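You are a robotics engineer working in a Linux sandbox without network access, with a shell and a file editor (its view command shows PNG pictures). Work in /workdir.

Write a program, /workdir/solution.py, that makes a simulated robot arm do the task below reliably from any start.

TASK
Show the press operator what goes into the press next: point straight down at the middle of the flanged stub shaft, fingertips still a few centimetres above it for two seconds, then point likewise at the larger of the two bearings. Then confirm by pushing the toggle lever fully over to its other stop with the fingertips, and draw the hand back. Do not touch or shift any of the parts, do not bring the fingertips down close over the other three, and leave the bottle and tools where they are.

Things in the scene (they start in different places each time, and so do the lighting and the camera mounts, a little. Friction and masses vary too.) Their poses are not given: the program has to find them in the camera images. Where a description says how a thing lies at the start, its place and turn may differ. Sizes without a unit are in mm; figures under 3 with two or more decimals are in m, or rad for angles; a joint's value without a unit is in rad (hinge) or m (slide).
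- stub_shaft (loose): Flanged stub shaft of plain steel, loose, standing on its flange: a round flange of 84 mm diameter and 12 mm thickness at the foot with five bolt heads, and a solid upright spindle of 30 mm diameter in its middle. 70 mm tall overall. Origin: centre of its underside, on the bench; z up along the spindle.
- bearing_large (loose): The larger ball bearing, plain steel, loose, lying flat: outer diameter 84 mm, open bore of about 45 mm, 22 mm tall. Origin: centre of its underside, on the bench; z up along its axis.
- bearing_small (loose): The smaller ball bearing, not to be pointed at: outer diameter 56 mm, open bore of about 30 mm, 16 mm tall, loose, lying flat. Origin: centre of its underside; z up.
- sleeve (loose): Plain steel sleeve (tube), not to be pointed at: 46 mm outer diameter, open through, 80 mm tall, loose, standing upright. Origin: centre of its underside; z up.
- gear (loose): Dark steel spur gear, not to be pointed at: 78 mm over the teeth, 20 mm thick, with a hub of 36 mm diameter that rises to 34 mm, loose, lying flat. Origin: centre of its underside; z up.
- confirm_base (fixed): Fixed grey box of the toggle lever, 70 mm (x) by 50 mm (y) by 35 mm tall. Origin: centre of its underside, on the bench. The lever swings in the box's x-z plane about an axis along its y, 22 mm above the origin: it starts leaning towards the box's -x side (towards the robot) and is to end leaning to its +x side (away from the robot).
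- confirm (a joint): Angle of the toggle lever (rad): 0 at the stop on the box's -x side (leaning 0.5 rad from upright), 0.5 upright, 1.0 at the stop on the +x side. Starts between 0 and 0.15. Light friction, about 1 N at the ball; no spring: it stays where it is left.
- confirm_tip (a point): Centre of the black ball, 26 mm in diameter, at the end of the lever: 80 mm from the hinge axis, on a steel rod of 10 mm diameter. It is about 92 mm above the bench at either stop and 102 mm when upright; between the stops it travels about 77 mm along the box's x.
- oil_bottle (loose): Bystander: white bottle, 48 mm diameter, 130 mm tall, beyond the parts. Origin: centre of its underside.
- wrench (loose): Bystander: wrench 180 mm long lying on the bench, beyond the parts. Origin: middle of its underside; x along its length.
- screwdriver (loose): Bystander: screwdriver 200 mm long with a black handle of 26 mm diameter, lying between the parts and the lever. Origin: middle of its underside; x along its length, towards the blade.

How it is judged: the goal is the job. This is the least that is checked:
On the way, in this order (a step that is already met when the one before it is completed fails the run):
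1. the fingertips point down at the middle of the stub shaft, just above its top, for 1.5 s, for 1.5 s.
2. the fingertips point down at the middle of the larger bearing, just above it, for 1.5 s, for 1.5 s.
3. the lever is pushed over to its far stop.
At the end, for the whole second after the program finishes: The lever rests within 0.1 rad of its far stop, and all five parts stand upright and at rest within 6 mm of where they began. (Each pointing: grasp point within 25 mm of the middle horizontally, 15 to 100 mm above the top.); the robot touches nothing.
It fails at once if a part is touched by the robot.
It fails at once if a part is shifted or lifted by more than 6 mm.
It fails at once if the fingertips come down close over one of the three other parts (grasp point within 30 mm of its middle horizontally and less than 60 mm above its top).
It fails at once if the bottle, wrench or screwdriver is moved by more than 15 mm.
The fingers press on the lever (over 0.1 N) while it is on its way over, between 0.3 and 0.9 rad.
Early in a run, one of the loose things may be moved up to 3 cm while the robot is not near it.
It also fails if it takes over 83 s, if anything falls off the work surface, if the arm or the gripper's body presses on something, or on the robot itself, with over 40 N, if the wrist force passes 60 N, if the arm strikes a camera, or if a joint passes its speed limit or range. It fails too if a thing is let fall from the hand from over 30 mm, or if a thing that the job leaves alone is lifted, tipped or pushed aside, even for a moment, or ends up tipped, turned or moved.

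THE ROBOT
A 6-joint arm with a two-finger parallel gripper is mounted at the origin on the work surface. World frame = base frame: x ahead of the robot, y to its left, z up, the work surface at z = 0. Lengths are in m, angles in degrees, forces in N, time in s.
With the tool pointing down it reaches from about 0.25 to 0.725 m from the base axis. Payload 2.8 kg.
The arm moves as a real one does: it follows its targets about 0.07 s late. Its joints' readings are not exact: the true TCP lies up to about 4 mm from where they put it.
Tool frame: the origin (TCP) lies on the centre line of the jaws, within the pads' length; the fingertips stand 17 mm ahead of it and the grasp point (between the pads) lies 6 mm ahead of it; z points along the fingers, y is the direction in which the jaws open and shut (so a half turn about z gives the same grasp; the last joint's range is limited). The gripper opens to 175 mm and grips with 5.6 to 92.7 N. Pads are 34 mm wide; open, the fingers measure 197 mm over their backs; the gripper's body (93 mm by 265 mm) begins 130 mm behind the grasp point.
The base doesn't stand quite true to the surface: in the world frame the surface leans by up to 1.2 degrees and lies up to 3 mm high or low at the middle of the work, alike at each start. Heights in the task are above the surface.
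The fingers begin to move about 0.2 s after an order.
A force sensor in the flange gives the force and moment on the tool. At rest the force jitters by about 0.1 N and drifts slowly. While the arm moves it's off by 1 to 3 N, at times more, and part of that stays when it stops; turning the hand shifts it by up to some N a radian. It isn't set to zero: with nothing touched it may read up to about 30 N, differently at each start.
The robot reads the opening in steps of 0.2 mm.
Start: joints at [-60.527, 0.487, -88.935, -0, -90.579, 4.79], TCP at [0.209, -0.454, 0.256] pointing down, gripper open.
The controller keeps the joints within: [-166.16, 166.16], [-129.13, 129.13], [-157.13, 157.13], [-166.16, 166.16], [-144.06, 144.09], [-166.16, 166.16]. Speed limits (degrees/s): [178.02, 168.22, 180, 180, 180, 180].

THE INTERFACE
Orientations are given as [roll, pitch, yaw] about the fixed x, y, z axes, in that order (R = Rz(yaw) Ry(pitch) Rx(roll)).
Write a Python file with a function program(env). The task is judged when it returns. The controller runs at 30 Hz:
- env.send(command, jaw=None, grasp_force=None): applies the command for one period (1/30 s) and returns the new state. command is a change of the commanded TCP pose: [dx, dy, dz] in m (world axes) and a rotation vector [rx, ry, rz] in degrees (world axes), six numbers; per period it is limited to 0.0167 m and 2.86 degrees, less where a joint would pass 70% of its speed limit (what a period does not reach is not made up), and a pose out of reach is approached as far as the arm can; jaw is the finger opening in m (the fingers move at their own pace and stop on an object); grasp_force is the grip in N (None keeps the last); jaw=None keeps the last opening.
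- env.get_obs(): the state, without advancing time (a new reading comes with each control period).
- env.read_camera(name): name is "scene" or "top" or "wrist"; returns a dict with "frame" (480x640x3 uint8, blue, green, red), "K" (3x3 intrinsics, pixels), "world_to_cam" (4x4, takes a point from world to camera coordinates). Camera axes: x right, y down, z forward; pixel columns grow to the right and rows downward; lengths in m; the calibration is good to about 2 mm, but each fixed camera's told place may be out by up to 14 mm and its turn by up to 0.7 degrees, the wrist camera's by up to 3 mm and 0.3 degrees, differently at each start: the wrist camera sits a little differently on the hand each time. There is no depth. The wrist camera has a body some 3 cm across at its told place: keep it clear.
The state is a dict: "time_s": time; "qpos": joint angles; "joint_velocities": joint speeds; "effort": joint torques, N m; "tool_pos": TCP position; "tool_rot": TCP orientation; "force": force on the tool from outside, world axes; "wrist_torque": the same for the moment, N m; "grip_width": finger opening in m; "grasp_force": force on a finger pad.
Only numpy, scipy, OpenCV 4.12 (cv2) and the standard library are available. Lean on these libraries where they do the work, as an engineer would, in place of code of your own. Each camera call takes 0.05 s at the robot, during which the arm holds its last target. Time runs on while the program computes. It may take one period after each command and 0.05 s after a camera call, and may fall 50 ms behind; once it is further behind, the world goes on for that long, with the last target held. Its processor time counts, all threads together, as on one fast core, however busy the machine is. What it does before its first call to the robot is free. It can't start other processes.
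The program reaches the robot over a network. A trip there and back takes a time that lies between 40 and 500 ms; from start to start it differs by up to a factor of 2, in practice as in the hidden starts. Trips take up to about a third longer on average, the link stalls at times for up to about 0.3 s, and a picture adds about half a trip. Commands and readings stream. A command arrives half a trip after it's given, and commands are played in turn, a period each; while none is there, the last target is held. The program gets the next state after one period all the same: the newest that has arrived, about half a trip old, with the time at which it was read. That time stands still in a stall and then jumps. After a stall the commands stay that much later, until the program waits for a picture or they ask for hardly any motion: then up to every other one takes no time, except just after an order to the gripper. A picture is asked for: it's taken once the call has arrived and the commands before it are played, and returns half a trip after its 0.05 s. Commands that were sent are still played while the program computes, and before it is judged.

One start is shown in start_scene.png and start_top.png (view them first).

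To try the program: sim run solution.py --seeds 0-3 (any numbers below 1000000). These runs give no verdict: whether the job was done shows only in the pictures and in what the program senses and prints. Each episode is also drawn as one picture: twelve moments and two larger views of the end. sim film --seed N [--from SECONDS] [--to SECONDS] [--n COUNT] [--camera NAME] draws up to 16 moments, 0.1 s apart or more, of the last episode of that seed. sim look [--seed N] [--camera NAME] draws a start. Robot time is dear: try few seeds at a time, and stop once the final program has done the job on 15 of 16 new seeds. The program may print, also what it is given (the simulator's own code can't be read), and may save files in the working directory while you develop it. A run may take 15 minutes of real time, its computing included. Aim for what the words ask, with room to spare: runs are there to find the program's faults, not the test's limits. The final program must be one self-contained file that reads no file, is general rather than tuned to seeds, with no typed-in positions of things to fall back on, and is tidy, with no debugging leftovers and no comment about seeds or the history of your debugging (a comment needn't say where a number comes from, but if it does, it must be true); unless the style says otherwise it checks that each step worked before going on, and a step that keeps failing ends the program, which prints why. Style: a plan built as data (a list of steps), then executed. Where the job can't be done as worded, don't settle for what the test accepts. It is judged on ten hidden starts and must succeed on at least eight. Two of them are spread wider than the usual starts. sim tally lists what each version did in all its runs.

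View /workdir/start_scene.png

View /workdir/start_top.png

```bash
cd /workdir; ls -la; sim --help; nproc; python3 -V
```

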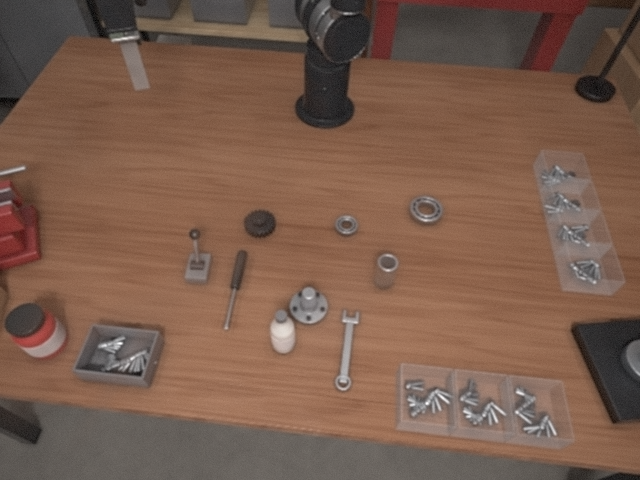

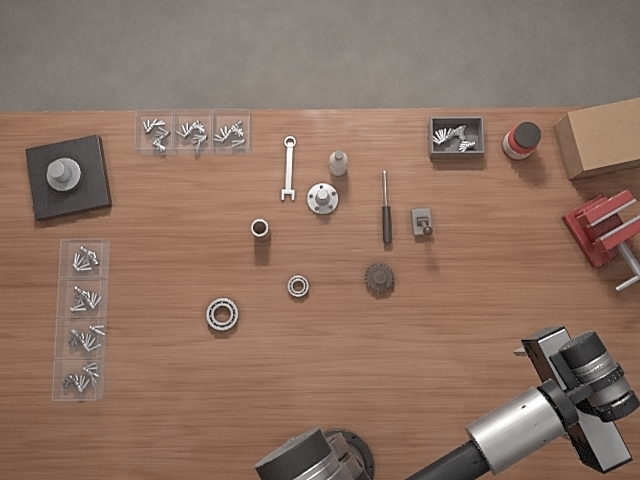

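```text
total 848
drwxr-xr-x  3 agent agent   4096 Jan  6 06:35 .
drwxr-xr-x 23 root  root    4096 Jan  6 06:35 ..
drwxr-xr-x  2 agent agent   4096 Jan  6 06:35 pics
-rw-r--r--  1 agent agent 423509 Jan  1  1970 start_scene.png
-rw-r--r--  1 agent agent 426637 Jan  1  1970 start_top.png
usage: sim [-h] {run,look,film,tally} ...

positional arguments:
  {run,look,film,tally}

options:
  -h, --help            show this help message and exit
4
Python 3.13.15
```

```bash
cd /workdir; ls pics; for c in run look film tally; do sim $c --help; done; sim tally
```

```bash
cd /workdir; for s in 1 2 3 4 5 6; do sim look --seed $s --camera top; done; sim look --seed 1 --camera wrist; ls pics
```

```text
usage: sim run [-h] [--seeds SEEDS] [--film] program

positional arguments:
  program

options:
  -h, --help     show this help message and exit
  --seeds SEEDS
  --film
usage: sim look [-h] [--seed SEED] [--camera CAMERA]

options:
  -h, --help       show this help message and exit
  --seed SEED
  --camera CAMERA
usage: sim film [-h] [--seed SEED] [--from START] [--to STOP] [--n N]
                [--camera CAMERA]

options:
  -h, --help       show this help message and exit
  --seed SEED
  --from START
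  --to STOP
  --n N
  --camera CAMERA
usage: sim tally [-h] [program]

positional arguments:
  program

options:
  -h, --help  show this help message and exit
no runs yet
```

```text
picture: /workdir/pics/look_1.png
picture: /workdir/pics/look_2.png
picture: /workdir/pics/look_3.png
picture: /workdir/pics/look_4.png
picture: /workdir/pics/look_5.png
picture: /workdir/pics/look_6.png
picture: /workdir/pics/look_7.png
look_1.png
look_2.png
look_3.png
look_4.png
look_5.png
look_6.png
look_7.png
```

```bash
cd /workdir; python3 -c "
import cv2,numpy as np
im=[cv2.imread(f'pics/look_{i}.png') for i in range(1,8)]
print([i.shape for i in im])
cv2.imwrite('m.png',np.vstack([np.hstack(im[0:3]),np.hstack(im[3:6])]))
"
```

View /workdir/m.png

View /workdir/pics/look_7.png

```text
[(480, 640, 3), (480, 640, 3), (480, 640, 3), (480, 640, 3), (480, 640, 3), (480, 640, 3), (480, 640, 3)]
```

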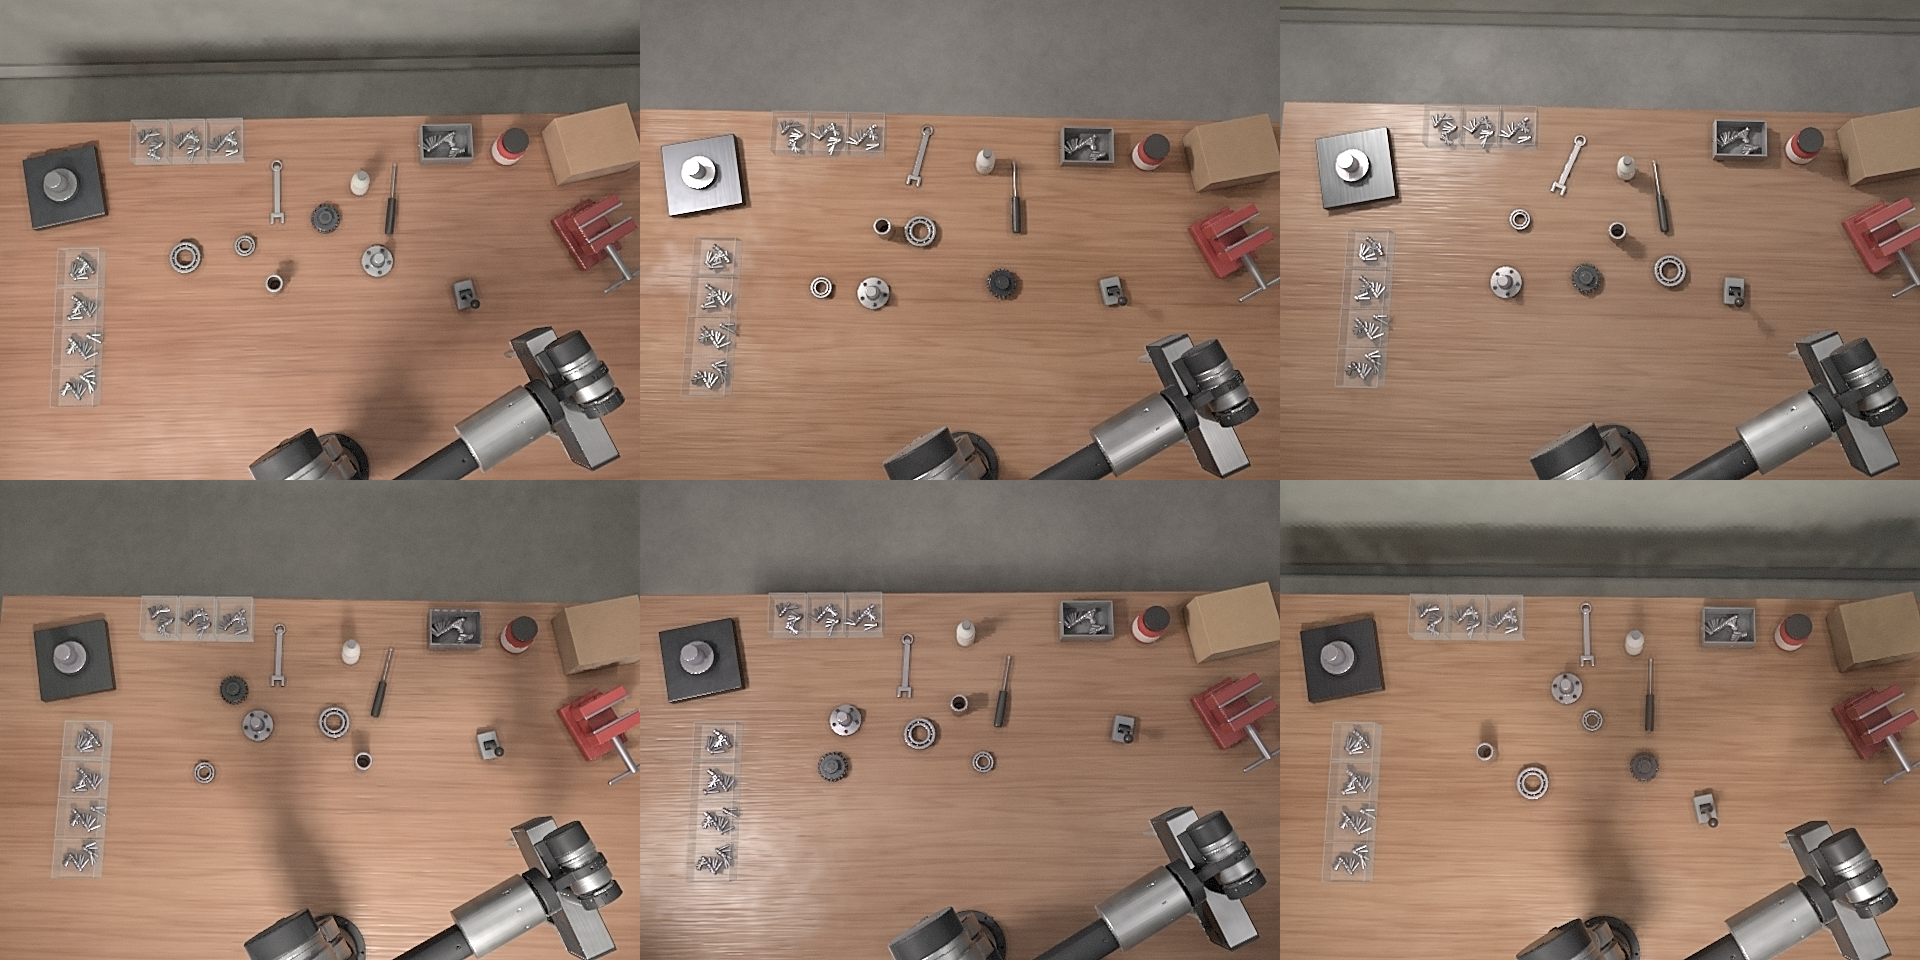

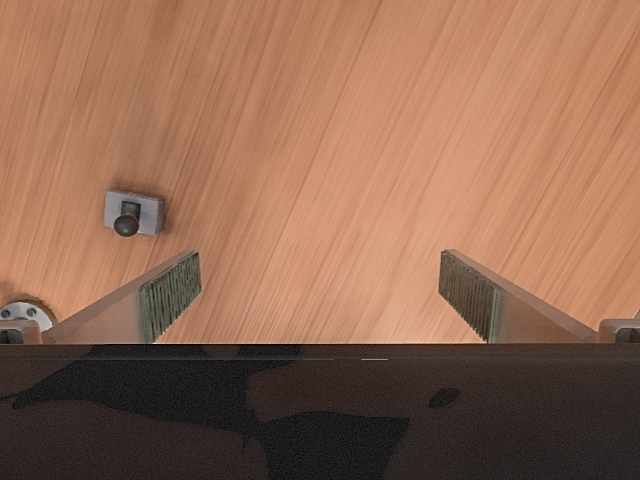

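```bash
cd /workdir; mkdir -p data; cat > probe.py <<'E'
import numpy as np, pickle, time
def program(env):
    np.set_printoptions(precision=4,suppress=True)
    o=env.get_obs(); print(o)
    d={}
    for n in ("top","scene","wrist"):
        c=env.read_camera(n); d[n]=c
        print(n,c["K"],np.linalg.inv(c["world_to_cam"]),env.get_obs()["time_s"], c.keys())
    d['obs']=o
    for i in range(60):
        o=env.send([0,0,0.002 if i<20 else 0,0,0,0],jaw=0.0)
        if i%4==0: print(i,round(o["time_s"],3),o["tool_pos"],o["grip_width"],o["force"],o['grasp_force'])
    d['w2']=env.read_camera("wrist")
    pickle.dump(d,open(f"/workdir/data/probe_{time.time():.0f}.pkl","wb"))
E
sim run probe.py --seeds 1; ls data pics
```

```text
seed 1: ran (3.85 s)
  peaks (forces smoothed over 0.04 s; joint_speed as a share of its limit): {'wrist_N': 1.18, 'joint_speed': 0.05}
  printed:
    {'time_s': 0.0, 'qpos': array([-60.5268,   0.511 , -88.9425,   0.0063, -90.5792,   4.7902]), 'joint_velocities': array([ 0.0004,  0.0146,  0.0298, -0.0036,  0.0487,  0.0321]), 'effort': array([ -0.3398, -25.2197,  31.5006,  -1.6291,   0.0896,   0.0284]), 'tool_pos': array([ 0.2088, -0.4542,  0.2552]), 'tool_rot': array([-179.9964,    0.0332,  -65.317 ]), 'force': array([  2.64  , -16.7955,  -7.623 ]), 'wrist_torque': array([0.0488, 0.009 , 0.0118]), 'grasp_force': 0.0, 'grip_width': 0.174899}
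    top [[652.9495   0.     323.2638]
     [  0.     652.9495 236.1963]
     [  0.       0.       1.    ]] [[-0.02   -0.9854  0.169   0.2954]
     [-0.9994  0.0247  0.0259 -0.0123]
     [-0.0297 -0.1684 -0.9853  1.7582]
     [ 0.      0.      0.      1.    ]] 0.1167 dict_keys(['frame', 'K', 'world_to_cam'])
    scene [[460.7961   0.     314.2902]
     [  0.     460.7961 246.5044]
     [  0.       0.       1.    ]] [[-0.0759  0.8146 -0.5751  1.1701]
     [ 0.9967  0.0782 -0.0206  0.0467]
     [ 0.0282 -0.5748 -0.8178  0.9008]
     [ 0.      0.      0.      1.    ]] 0.25 dict_keys(['frame', 'K', 'world_to_cam'])
    wrist [[343.3446   0.     320.0933]
     [  0.     343.3446 238.4234]
     [  0.       0.       1.    ]] [[-0.9089 -0.408  -0.0865  0.2408]
     [-0.4171  0.8889  0.1895 -0.5196]
     [-0.0005  0.2083 -0.9781  0.4806]
     [ 0.      0.      0.      1.    ]] 0.3833 dict_keys(['frame', 'K', 'world_to_cam'])
    0 0.417 [ 0.2088 -0.4543  0.2553] 0.174899 [  3.014  -16.353   -7.8703] 0.0
    4 0.55 [ 0.209  -0.4547  0.2576] 0.174899 [  2.9312 -16.0662  -7.9778] 0.0
    8 0.683 [ 0.2092 -0.4549  0.2665] 0.170824 [  3.0734 -15.9491  -8.5115] 0.0
    12 0.817 [ 0.2091 -0.4547  0.2751] 0.141321 [  2.4012 -15.8661  -8.4327] 0.0
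    16 0.95 [ 0.2089 -0.4545  0.2831] 0.107906 [  2.7328 -16.2483  -7.8278] 0.0
    20 1.083 [ 0.2089 -0.4544  0.2907] 0.07416500000000001 [  2.2349 -16.4943  -7.4828] 0.0
    24 1.217 [ 0.2091 -0.4548  0.2962] 0.040424 [  2.833  -16.7496  -6.5924] 0.0
    28 1.342 [ 0.2091 -0.4547  0.2962] 0.009128 [  2.8386 -16.4754  -7.0813] 0.0
    32 1.483 [ 0.209  -0.4547  0.2962] 0.0004890000000000001 [  2.9491 -16.673   -7.3677] 0.0
    36 1.617 [ 0.209  -0.4547  0.2962] 0.0004890000000000001 [  2.8556 -16.1867  -6.9882] 0.0
    40 1.75 [ 0.2091 -0.4547  0.2962] 0.0004890000000000001 [  2.7418 -16.4682  -7.1519] 0.0
    44 1.883 [ 0.209  -0.4546  0.296 ] 0.0004890000000000001 [  2.3627 -16.2862  -7.0513] 0.0
    48 2.017 [ 0.2089 -0.4544  0.2957] 0.0004890000000000001 [  2.7868 -16.2968  -7.0639] 0.0
    52 2.15 [ 0.2089 -0.4544  0.2956] 0.0004890000000000001 [  2.6485 -16.4566  -7.3646] 0.0
    56 2.283 [ 0.2089 -0.4543  0.2956] 0.0004890000000000001 [  3.068  -16.4417  -7.3799] 0.0
seed 1 drawn, picture: /workdir/pics/film_1_1.png
1 run
data:
probe_1799217393.pkl

pics:
film_1_1.png
look_1.png
look_2.png
look_3.png
look_4.png
look_5.png
look_6.png
look_7.png
```

```bash
cd /workdir; mkdir -p tops; for s in $(seq 1 36); do f=$(sim look --seed $s --camera top | awk '{print $2}'); mv $f tops/t$s.png; done; python3 -c "
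import cv2,numpy as np,pickle,glob
im=[cv2.imread(f'tops/t{i}.png')[90:390,130:560] for i in range(7,37)]
cv2.imwrite('m.png',np.vstack([np.hstack(im[i*5:i*5+5]) for i in range(6)]))
d=pickle.load(open(glob.glob('data/probe*')[0],'rb'))
cv2.imwrite('m2.png',np.hstack([d['w2']['frame'],d['scene']['frame']]))
"
```

View /workdir/m.png

View /workdir/m2.png

View /workdir/pics/film_1_1.png

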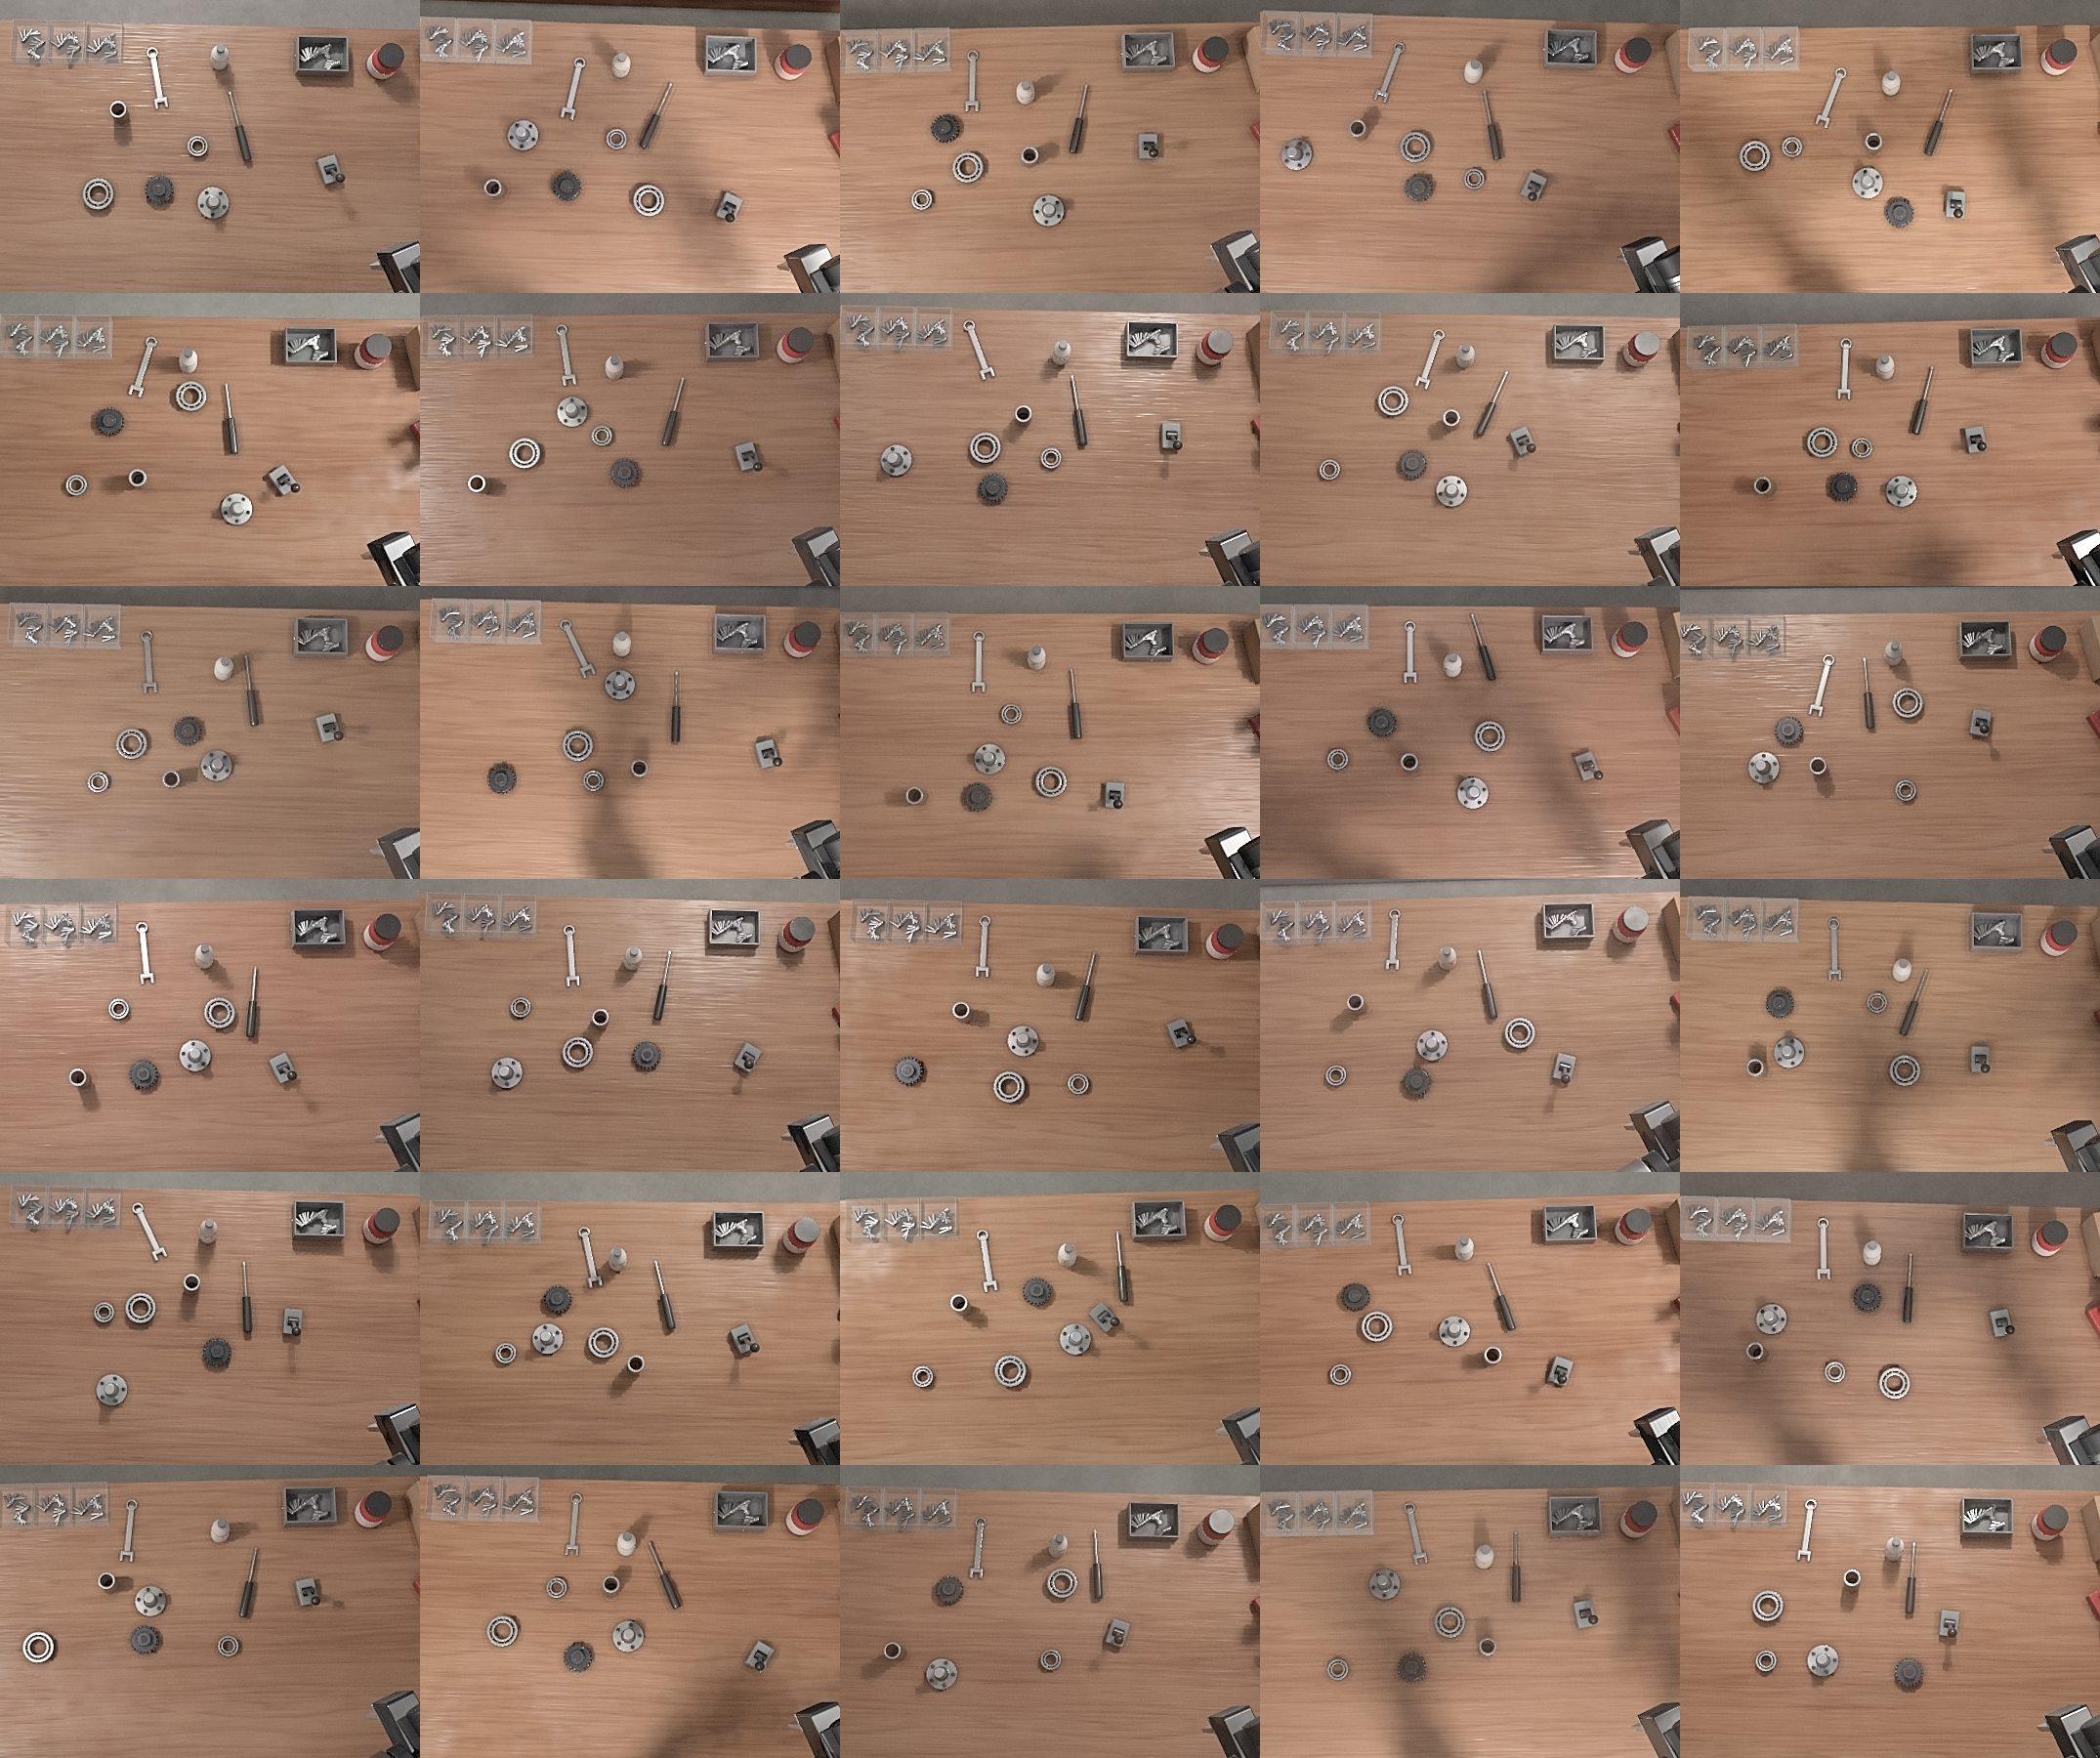

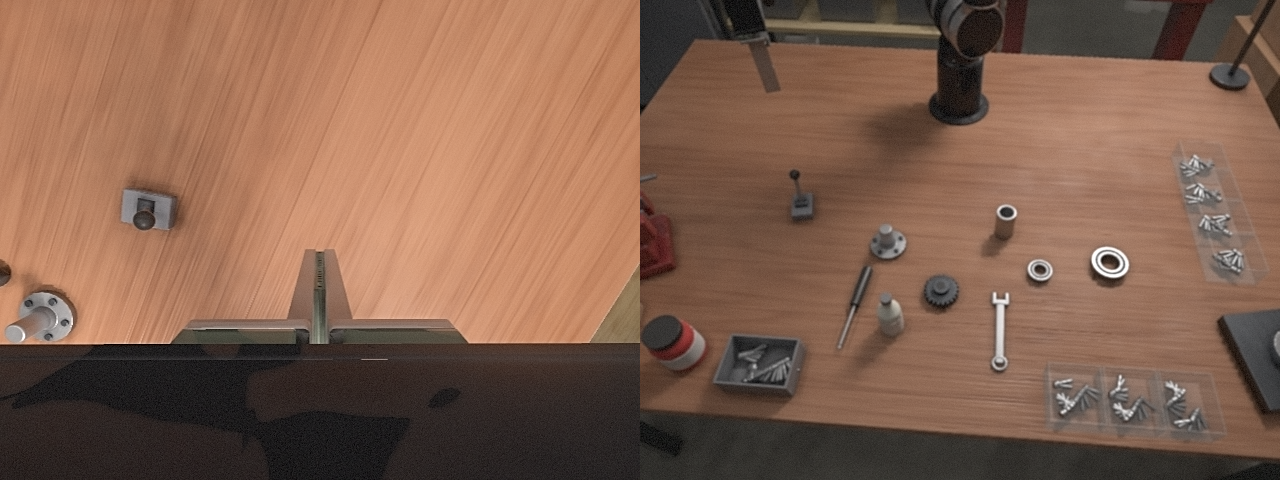

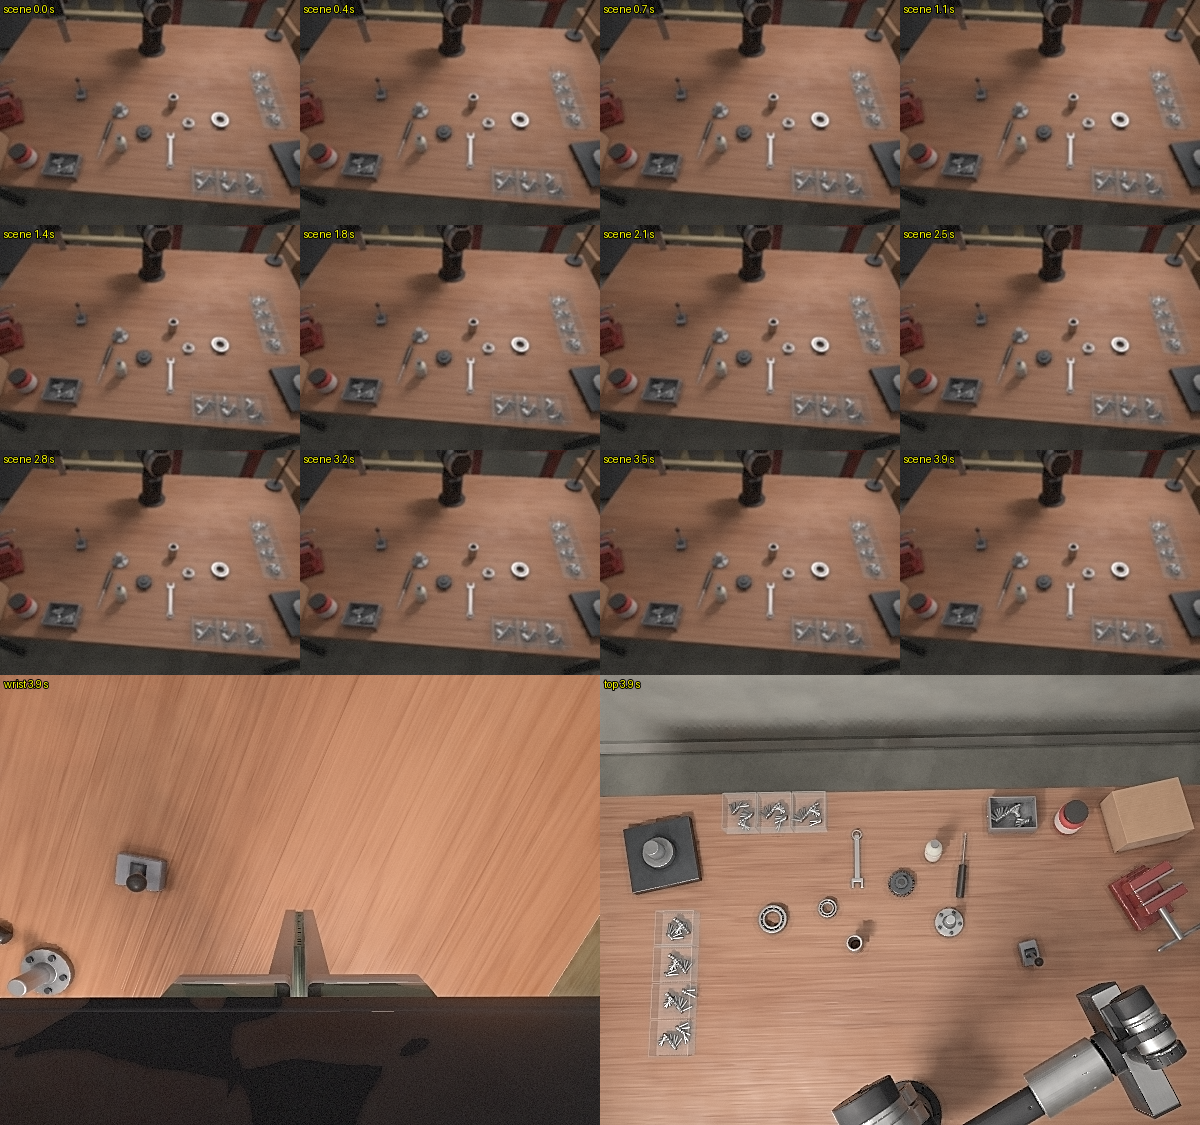

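```bash
cd /workdir; cat > t1.py <<'E'
import cv2,numpy as np,pickle,glob
d=pickle.load(open(glob.glob('data/probe*')[0],'rb'))
def grey(f):
    f=cv2.GaussianBlur(f.astype(np.float32),(0,0),0.7)
    s=(f[...,2]-f[...,0])/(f[...,2]+f[...,0]+10)
    s8=np.clip(s*500,0,255).astype(np.uint8)
    w=cv2.medianBlur(s8,71).astype(np.float32)/500
    return np.clip(1-s/np.maximum(w,0.05),0,1)
im=[(grey(cv2.imread(f'tops/t{i}.png'))*255).astype(np.uint8)[90:390,130:560] for i in (2,3,5,10,12,14,15,18,19,21,23,25,29,31,34,35)]
cv2.imwrite('m.png',np.vstack([np.hstack(im[i*4:i*4+4]) for i in range(4)]))
w=d['w2']['frame'];cv2.imwrite('m2.png',np.hstack([cv2.resize(w[160:360,0:200],None,fx=4,fy=4,interpolation=cv2.INTER_CUBIC),cv2.resize(cv2.imread('tops/t29.png')[180:280,340:440],None,fx=8,fy=8,interpolation=cv2.INTER_CUBIC)]))
E
python3 t1.py
```

View /workdir/m.png

View /workdir/m2.png

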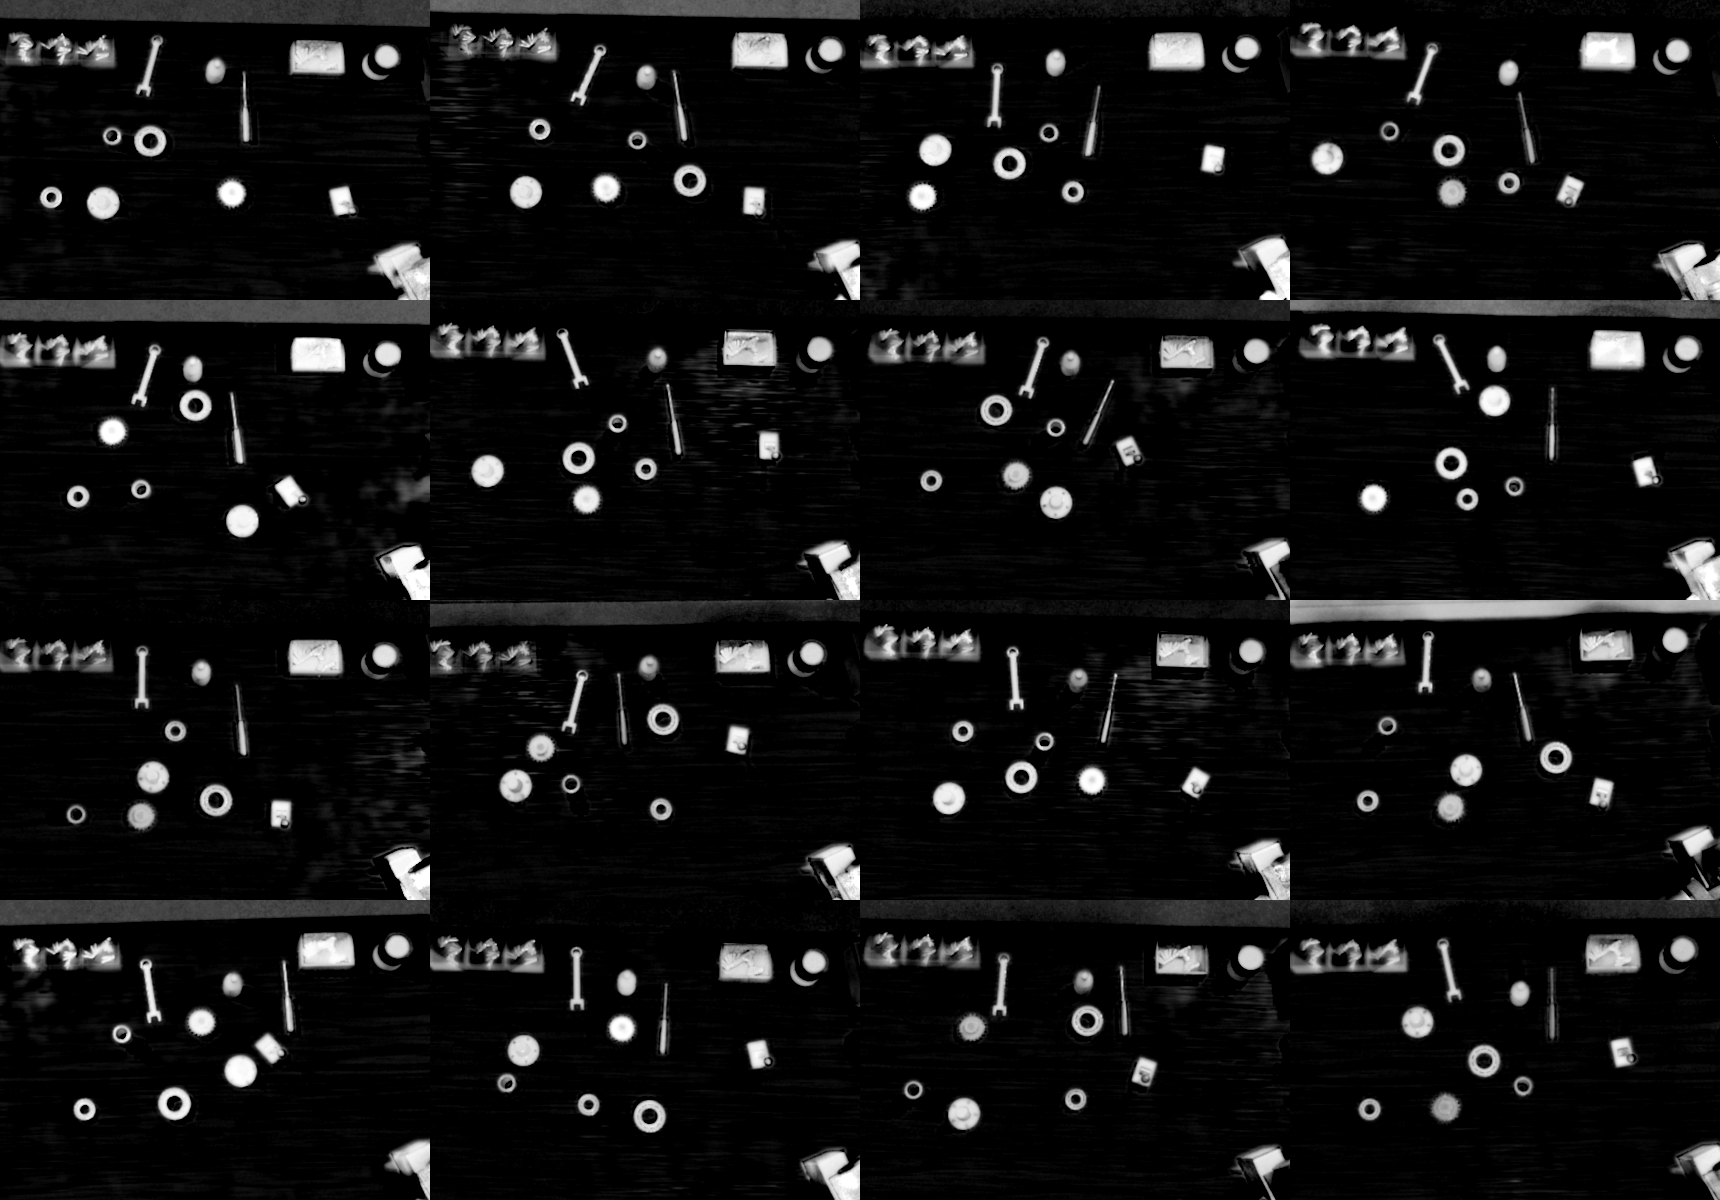

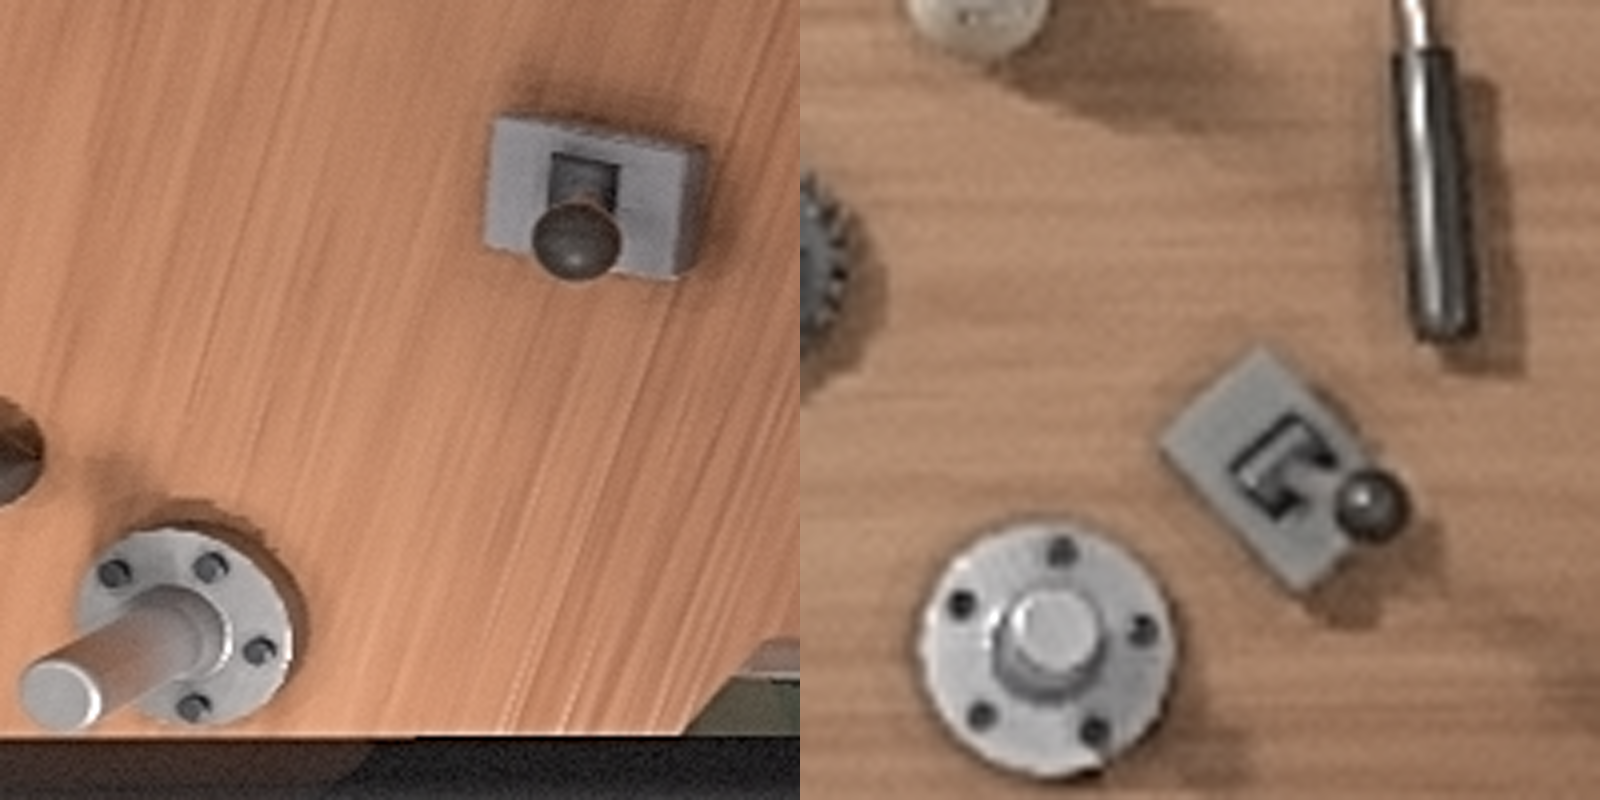

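```bash
cd /workdir; cat > vis.py <<'E'
import cv2
import numpy as np
from scipy import ndimage
from scipy.optimize import least_squares, linear_sum_assignment

PARTS = {
    "stub shaft": dict(radius=0.042, bore=0.0, face=0.012, top=0.070),
    "large bearing": dict(radius=0.042, bore=0.0225, face=0.022, top=0.022),
    "small bearing": dict(radius=0.028, bore=0.015, face=0.016, top=0.016),
    "sleeve": dict(radius=0.023, bore=0.016, face=0.080, top=0.080),
    "gear": dict(radius=0.036, bore=0.0, face=0.020, top=0.034),
}
BOX=np.array([0.070,0.050,0.035])
class Picture:
    def __init__(self, shot):
        self.P = shot["K"] @ shot["world_to_cam"][:3]
        self.eye = np.linalg.inv(shot["world_to_cam"])[:3, 3]
        bgr = cv2.GaussianBlur(shot["frame"].astype(np.float32), (0, 0), 0.7)
        self.light = np.log(bgr.mean(axis=2) + 5)
        warmth = (bgr[..., 2] - bgr[..., 0]) / (bgr[..., 2] + bgr[..., 0] + 10)
        wood = cv2.medianBlur(np.clip(warmth * 500, 0, 255).astype(np.uint8), 71) / np.float32(500)
        self.grey = np.clip(1 - warmth / np.maximum(wood, 0.05), 0, 1)
    def project(self, pts):
        h = pts @ self.P[:, :3].T + self.P[:, 3]
        return h[..., :2] / h[..., 2:]
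    def sample(self, layer, pts):
        uv = self.project(pts).astype(np.float32)
        return cv2.remap(layer, uv, None, cv2.INTER_LINEAR, borderMode=cv2.BORDER_REPLICATE)

def grid(centre, half, step, z):
    hx,hy=np.broadcast_to(half,2)
    x,y=np.meshgrid(np.arange(-round(hx/step),round(hx/step)+1)*step,np.arange(-round(hy/step),round(hy/step)+1)*step,indexing='ij')
    return np.dstack([x+centre[0],y+centre[1],np.full_like(x,z)])

def match(img, sd, step, margin=0.010):
    t=np.clip(0.5-sd/(1.5*step),0,1).astype(np.float32)
    m=(sd<margin).astype(np.float32)
    t=(t-t[m>0].mean())*m
    t/=np.linalg.norm(t)
    s1=cv2.filter2D(img,-1,m); s2=cv2.filter2D(img*img,-1,m)
    return cv2.filter2D(img,-1,t)/np.sqrt(np.maximum(s2-s1*s1/m.sum(),0)+m.sum()*0.1**2)
def ring_sd(p,step):
    r=np.linalg.norm(grid((0,0),p['radius']+0.012,step,0),axis=2)
    return np.maximum(r-p['radius'],p['bore']-r) if p['bore'] else r-p['radius']
def box_sd(yaw,step):
    g=grid((0,0),0.056,step,0)[...,:2]@np.array([[np.cos(yaw),-np.sin(yaw)],[np.sin(yaw),np.cos(yaw)]])
    return (np.abs(g)-BOX[:2]/2).max(axis=2)
def circle(c,r,n=60):
    a=np.arange(n)*2*np.pi/n
    return c+np.multiply.outer(np.atleast_1d(r),np.c_[np.cos(a),np.sin(a),0*a])
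E
cat > t2.py <<'E'
from vis import *
import pickle,glob,time
d=pickle.load(open(glob.glob('data/probe*')[0],'rb'))
for s in range(1,37):
    sh=dict(d['top']);sh['frame']=cv2.imread(f'tops/t{s}.png');t0=time.time();p=Picture(sh)
    st=0.0025
    G=grid((0.47,0),(0.36,0.8),st,0.02);g=p.sample(p.grey,G)
    S={n:match(g,ring_sd(v,st),st) for n,v in PARTS.items()}
    S['lever']=np.max([match(g,box_sd(y,st),st) for y in np.radians(np.arange(-60,61,12))],axis=0)
    best=np.max(list(S.values()),axis=0)
    r=np.hypot(G[...,0],G[...,1])
    pk=np.argwhere((best==ndimage.maximum_filter(best,21))&(best>0.55)&(r<0.8)&(r>0.22))
    print(s,round(time.time()-t0,2))
    for i,j in pk:
        c=G[i,j].copy();c[2]=0.014
        L=p.sample(p.light,circle(c,np.arange(0.027,0.035,0.002))).mean(0)
        F=np.abs(np.fft.rfft(L))/len(L)
        W=np.median(p.sample(p.light,circle(c,[0.055,0.06])))
        sc=[S[n][i-2:i+3,j-2:j+3].max() for n in S]
        if s<7 or s in(21,29,34,35):print('  ',G[i,j,:2].round(3),np.round(sc,2),list(S)[np.argmax(sc)],'br %.2f h5 %.3f'%(np.median(L)-W,F[5]))
E
python3 t2.py
```

```text
1 0.41
   [0.212 0.672] [0.59 0.25 0.33 0.24 0.59 0.69] lever br -0.06 h5 0.026
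   [ 0.28  -0.622] [0.5  0.27 0.4  0.29 0.55 0.65] lever br -0.28 h5 0.032
   [ 0.308 -0.522] [0.49 0.2  0.38 0.28 0.49 0.68] lever br -0.14 h5 0.013
   [0.315 0.658] [0.51 0.21 0.38 0.21 0.57 0.64] lever br -0.06 h5 0.034
   [0.412 0.682] [0.56 0.16 0.39 0.31 0.62 0.65] lever br -0.11 h5 0.027
   [ 0.43  -0.338] [0.67 0.23 0.47 0.34 0.76 0.92] lever br -0.21 h5 0.043
   [0.47 0.17] [0.38 0.01 0.79 0.79 0.5  0.55] sleeve br -0.05 h5 0.007
   [ 0.522 -0.108] [0.94 0.64 0.32 0.14 0.78 0.66] stub shaft br 0.15 h5 0.099
   [0.545 0.41 ] [ 0.63  0.92 -0.06 -0.15  0.14  0.1 ] large bearing br -0.15 h5 0.003
   [0.575 0.248] [0.5  0.09 0.88 0.65 0.66 0.63] small bearing br -0.11 h5 0.005
   [0.642 0.028] [0.78 0.37 0.56 0.3  0.93 0.76] gear br -0.42 h5 0.019
   [ 0.74  -0.068] [0.56 0.09 0.52 0.4  0.74 0.82] lever br -0.01 h5 0.004
2 0.4
Traceback (most recent call last):
  File "/workdir/t2.py", line 19, in <module>
    sc=[S[n][i-2:i+3,j-2:j+3].max() for n in S]
        ~~~~~~~~~~~~~~~~~~~~~~~~~^^
ValueError: zero-size array to reduction operation maximum which has no identity
```

```bash
cd /workdir; cat > t2.py <<'E'
from vis import *
import pickle,glob,time
d=pickle.load(open(glob.glob('data/probe*')[0],'rb'))
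for s in range(1,37):
    sh=dict(d['top']);sh['frame']=cv2.imread(f'tops/t{s}.png');t0=time.time();p=Picture(sh)
    st=0.0025
    G=grid((0.47,0),(0.36,0.8),st,0.02);g=p.sample(p.grey,G)
    S={n:match(g,ring_sd(v,st),st) for n,v in PARTS.items()}
    yaws=np.radians(np.arange(-60,61,10))
    B=np.array([match(g,box_sd(y,st),st) for y in yaws])
    S['lever']=B.max(0)
    r=np.hypot(G[...,0],G[...,1])
    out=''
    for n in S:
        sc=np.where((r<0.8)&(r>0.22),S[n],0)
        pk=np.argwhere((sc==ndimage.maximum_filter(sc,21))&(sc>0.4))
        res=[]
        for i,j in pk:
            c=G[i,j].copy();c[2]=0.014
            L=p.sample(p.light,circle(c,np.arange(0.027,0.035,0.002))).mean(0)
            F=np.abs(np.fft.rfft(L))/len(L)
            e=0
            if n=='stub shaft': e=F[5]
            if n=='lever':
                y=yaws[B[:,i,j].argmax()]
                b=np.r_[c[:2]-0.034*np.array([np.cos(y),np.sin(y)]),0.095]
                Lb=cv2.blur(p.sample(p.light,grid(b,0.016,0.002,0.095)),(9,9))[4:-4,4:-4].min()
                e=np.median(p.sample(p.light,circle(c,[0.02,0.025])))-Lb
            res.append((sc[i,j],e))
        res.sort(reverse=True)
        out+=f' |{n[:3]} '+' '.join('%.2f'%a+('/%.2f'%b if b else '') for a,b in res[:3 if n=='lever' else 2])
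    print(s,out)
E
python3 t2.py
```

```text
1  |stu 0.94/0.10 0.78/0.02 |lar 0.92 0.64 |sma 0.88 0.79 |sle 0.79 0.65 |gea 0.93 0.78 |lev 0.92/0.68 0.82/0.01 0.76/0.00
2  |stu 0.94/0.15 0.77/0.01 |lar 0.92 0.68 |sma 0.88 0.80 |sle 0.81 0.58 |gea 0.92 0.76 |lev 0.92/0.73 0.77/0.21 0.64/0.13
3  |stu 0.94/0.12 0.78/0.01 |lar 0.92 0.67 |sma 0.88 0.73 |sle 0.79 0.60 |gea 0.92 0.77 |lev 0.91/0.74 0.79/0.09 0.77/0.26
4  |stu 0.93/0.14 0.73/0.01 |lar 0.92 0.64 |sma 0.88 0.79 |sle 0.82 0.66 |gea 0.90 0.78 |lev 0.91/0.80 0.83/0.01 0.76/0.08
5  |stu 0.94/0.11 0.78/0.00 |lar 0.93 0.67 |sma 0.90 0.83 |sle 0.82 0.65 |gea 0.93 0.78 |lev 0.90/0.65 0.75/-0.10 0.67/0.04
6  |stu 0.92/0.13 0.74/0.00 |lar 0.91 0.65 |sma 0.88 0.79 |sle 0.76 0.60 |gea 0.88 0.72 |lev 0.86/0.62 0.75/-0.09 0.69/0.44
7  |stu 0.94/0.14 0.80/0.01 |lar 0.92 0.68 |sma 0.89 0.82 |sle 0.82 0.62 |gea 0.92 0.76 |lev 0.91/0.80 0.76/0.22 0.65/0.11
8  |stu 0.94/0.14 0.78/0.02 |lar 0.93 0.66 |sma 0.89 0.79 |sle 0.76 0.62 |gea 0.91 0.74 |lev 0.88/0.83 0.76/-0.06 0.75/0.04
9  |stu 0.95/0.16 0.75/0.02 |lar 0.93 0.67 |sma 0.89 0.80 |sle 0.80 0.61 |gea 0.91 0.75 |lev 0.89/0.75 0.79/-0.06 0.76/-0.22
10  |stu 0.92/0.07 0.74/0.00 |lar 0.92 0.65 |sma 0.88 0.83 |sle 0.78 0.65 |gea 0.89 0.74 |lev 0.89/0.64 0.75/-0.06 0.73/-0.07
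11  |stu 0.94/0.13 0.75/0.01 |lar 0.91 0.65 |sma 0.87 0.74 |sle 0.75 0.62 |gea 0.91 0.76 |lev 0.89/0.69 0.80/0.02 0.76/-0.07
12  |stu 0.94/0.15 0.80/0.01 |lar 0.92 0.66 |sma 0.88 0.79 |sle 0.78 0.60 |gea 0.92 0.73 |lev 0.91/0.93 0.76/0.24 0.65/0.27
13  |stu 0.93/0.13 0.78/0.00 |lar 0.93 0.67 |sma 0.87 0.82 |sle 0.85 0.61 |gea 0.92 0.75 |lev 0.91/0.70 0.77/0.09 0.75/0.56
14  |stu 0.93/0.12 0.78/0.02 |lar 0.93 0.67 |sma 0.89 0.77 |sle 0.80 0.62 |gea 0.92 0.74 |lev 0.90/0.83 0.76/0.32 0.72/0.03
15  |stu 0.94/0.14 0.76/0.00 |lar 0.91 0.69 |sma 0.88 0.76 |sle 0.81 0.60 |gea 0.90 0.73 |lev 0.87/0.55 0.75/0.19 0.75/0.19
16  |stu 0.94/0.16 0.75/0.02 |lar 0.93 0.65 |sma 0.88 0.80 |sle 0.81 0.65 |gea 0.90 0.76 |lev 0.87/0.81 0.78/0.22 0.77/0.16
17  |stu 0.93/0.10 0.76/0.01 |lar 0.91 0.64 |sma 0.88 0.81 |sle 0.80 0.59 |gea 0.91 0.77 |lev 0.89/0.64 0.81/-0.01 0.75/-0.02
18  |stu 0.94/0.14 0.77/0.00 |lar 0.93 0.65 |sma 0.90 0.78 |sle 0.80 0.65 |gea 0.92 0.77 |lev 0.90/0.77 0.76/-0.02 0.70/0.03
19  |stu 0.93/0.12 0.74/0.01 |lar 0.92 0.65 |sma 0.89 0.81 |sle 0.80 0.64 |gea 0.89 0.74 |lev 0.86/0.69 0.74/0.10 0.72/0.40
20  |stu 0.94/0.12 0.79/0.00 |lar 0.92 0.65 |sma 0.89 0.80 |sle 0.81 0.61 |gea 0.92 0.75 |lev 0.85/0.45 0.83/0.19 0.76/0.04
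21  |stu 0.91/0.10 0.77/0.00 |lar 0.93 0.71 |sma 0.89 0.81 |sle 0.82 0.62 |gea 0.91 0.73 |lev 0.89/0.78 0.73/0.19 0.72/0.07
22  |stu 0.94/0.14 0.82/0.01 |lar 0.92 0.68 |sma 0.88 0.80 |sle 0.81 0.60 |gea 0.93 0.78 |lev 0.91/0.85 0.78/0.06 0.75/0.30
23  |stu 0.94/0.13 0.77/0.01 |lar 0.93 0.69 |sma 0.90 0.77 |sle 0.82 0.63 |gea 0.92 0.73 |lev 0.89/0.83 0.76/0.37 0.69/0.22
24  |stu 0.93/0.15 0.80/0.01 |lar 0.93 0.66 |sma 0.88 0.81 |sle 0.83 0.62 |gea 0.93 0.77 |lev 0.91/0.70 0.77/0.06 0.76/0.37
25  |stu 0.93/0.13 0.76/0.02 |lar 0.92 0.66 |sma 0.87 0.77 |sle 0.81 0.62 |gea 0.89 0.75 |lev 0.90/0.60 0.78/0.12 0.75/0.10
26  |stu 0.93/0.11 0.77/0.02 |lar 0.92 0.64 |sma 0.87 0.81 |sle 0.79 0.65 |gea 0.91 0.78 |lev 0.87/0.55 0.79/0.14 0.75/0.11
27  |stu 0.94/0.12 0.77/0.00 |lar 0.92 0.65 |sma 0.90 0.73 |sle 0.78 0.63 |gea 0.92 0.76 |lev 0.89/0.84 0.76/0.26 0.72/0.08
28  |stu 0.95/0.15 0.76/0.01 |lar 0.92 0.67 |sma 0.89 0.83 |sle 0.85 0.63 |gea 0.91 0.74 |lev 0.90/0.77 0.76/0.27 0.76/0.22
29  |stu 0.94/0.12 0.79/0.00 |lar 0.92 0.64 |sma 0.89 0.79 |sle 0.78 0.61 |gea 0.92 0.76 |lev 0.91/0.64 0.78/0.06 0.76/0.25
30  |stu 0.93/0.13 0.75/0.01 |lar 0.93 0.66 |sma 0.88 0.80 |sle 0.81 0.60 |gea 0.90 0.76 |lev 0.92/0.75 0.81/0.08 0.74/0.06
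31  |stu 0.94/0.14 0.77/0.01 |lar 0.92 0.67 |sma 0.88 0.74 |sle 0.77 0.62 |gea 0.92 0.75 |lev 0.90/0.89 0.83/0.00 0.77/0.02
32  |stu 0.93/0.13 0.80/0.00 |lar 0.94 0.67 |sma 0.87 0.77 |sle 0.78 0.61 |gea 0.92 0.77 |lev 0.92/0.77 0.75/-0.09 0.63/-0.17
33  |stu 0.93/0.12 0.77/0.01 |lar 0.93 0.66 |sma 0.89 0.81 |sle 0.78 0.60 |gea 0.92 0.75 |lev 0.90/0.76 0.83/-0.01 0.75/-0.03
34  |stu 0.92/0.10 0.74/0.00 |lar 0.92 0.67 |sma 0.89 0.81 |sle 0.83 0.62 |gea 0.88 0.78 |lev 0.87/0.58 0.74/0.51 0.74/0.08
35  |stu 0.92/0.09 0.77/0.01 |lar 0.91 0.64 |sma 0.87 0.79 |sle 0.77 0.60 |gea 0.87 0.73 |lev 0.86/0.61 0.80/0.04 0.74/0.03
36  |stu 0.94/0.11 0.79/0.01 |lar 0.92 0.67 |sma 0.88 0.82 |sle 0.82 0.59 |gea 0.91 0.75 |lev 0.88/0.70 0.75/0.21 0.74/0.16
```

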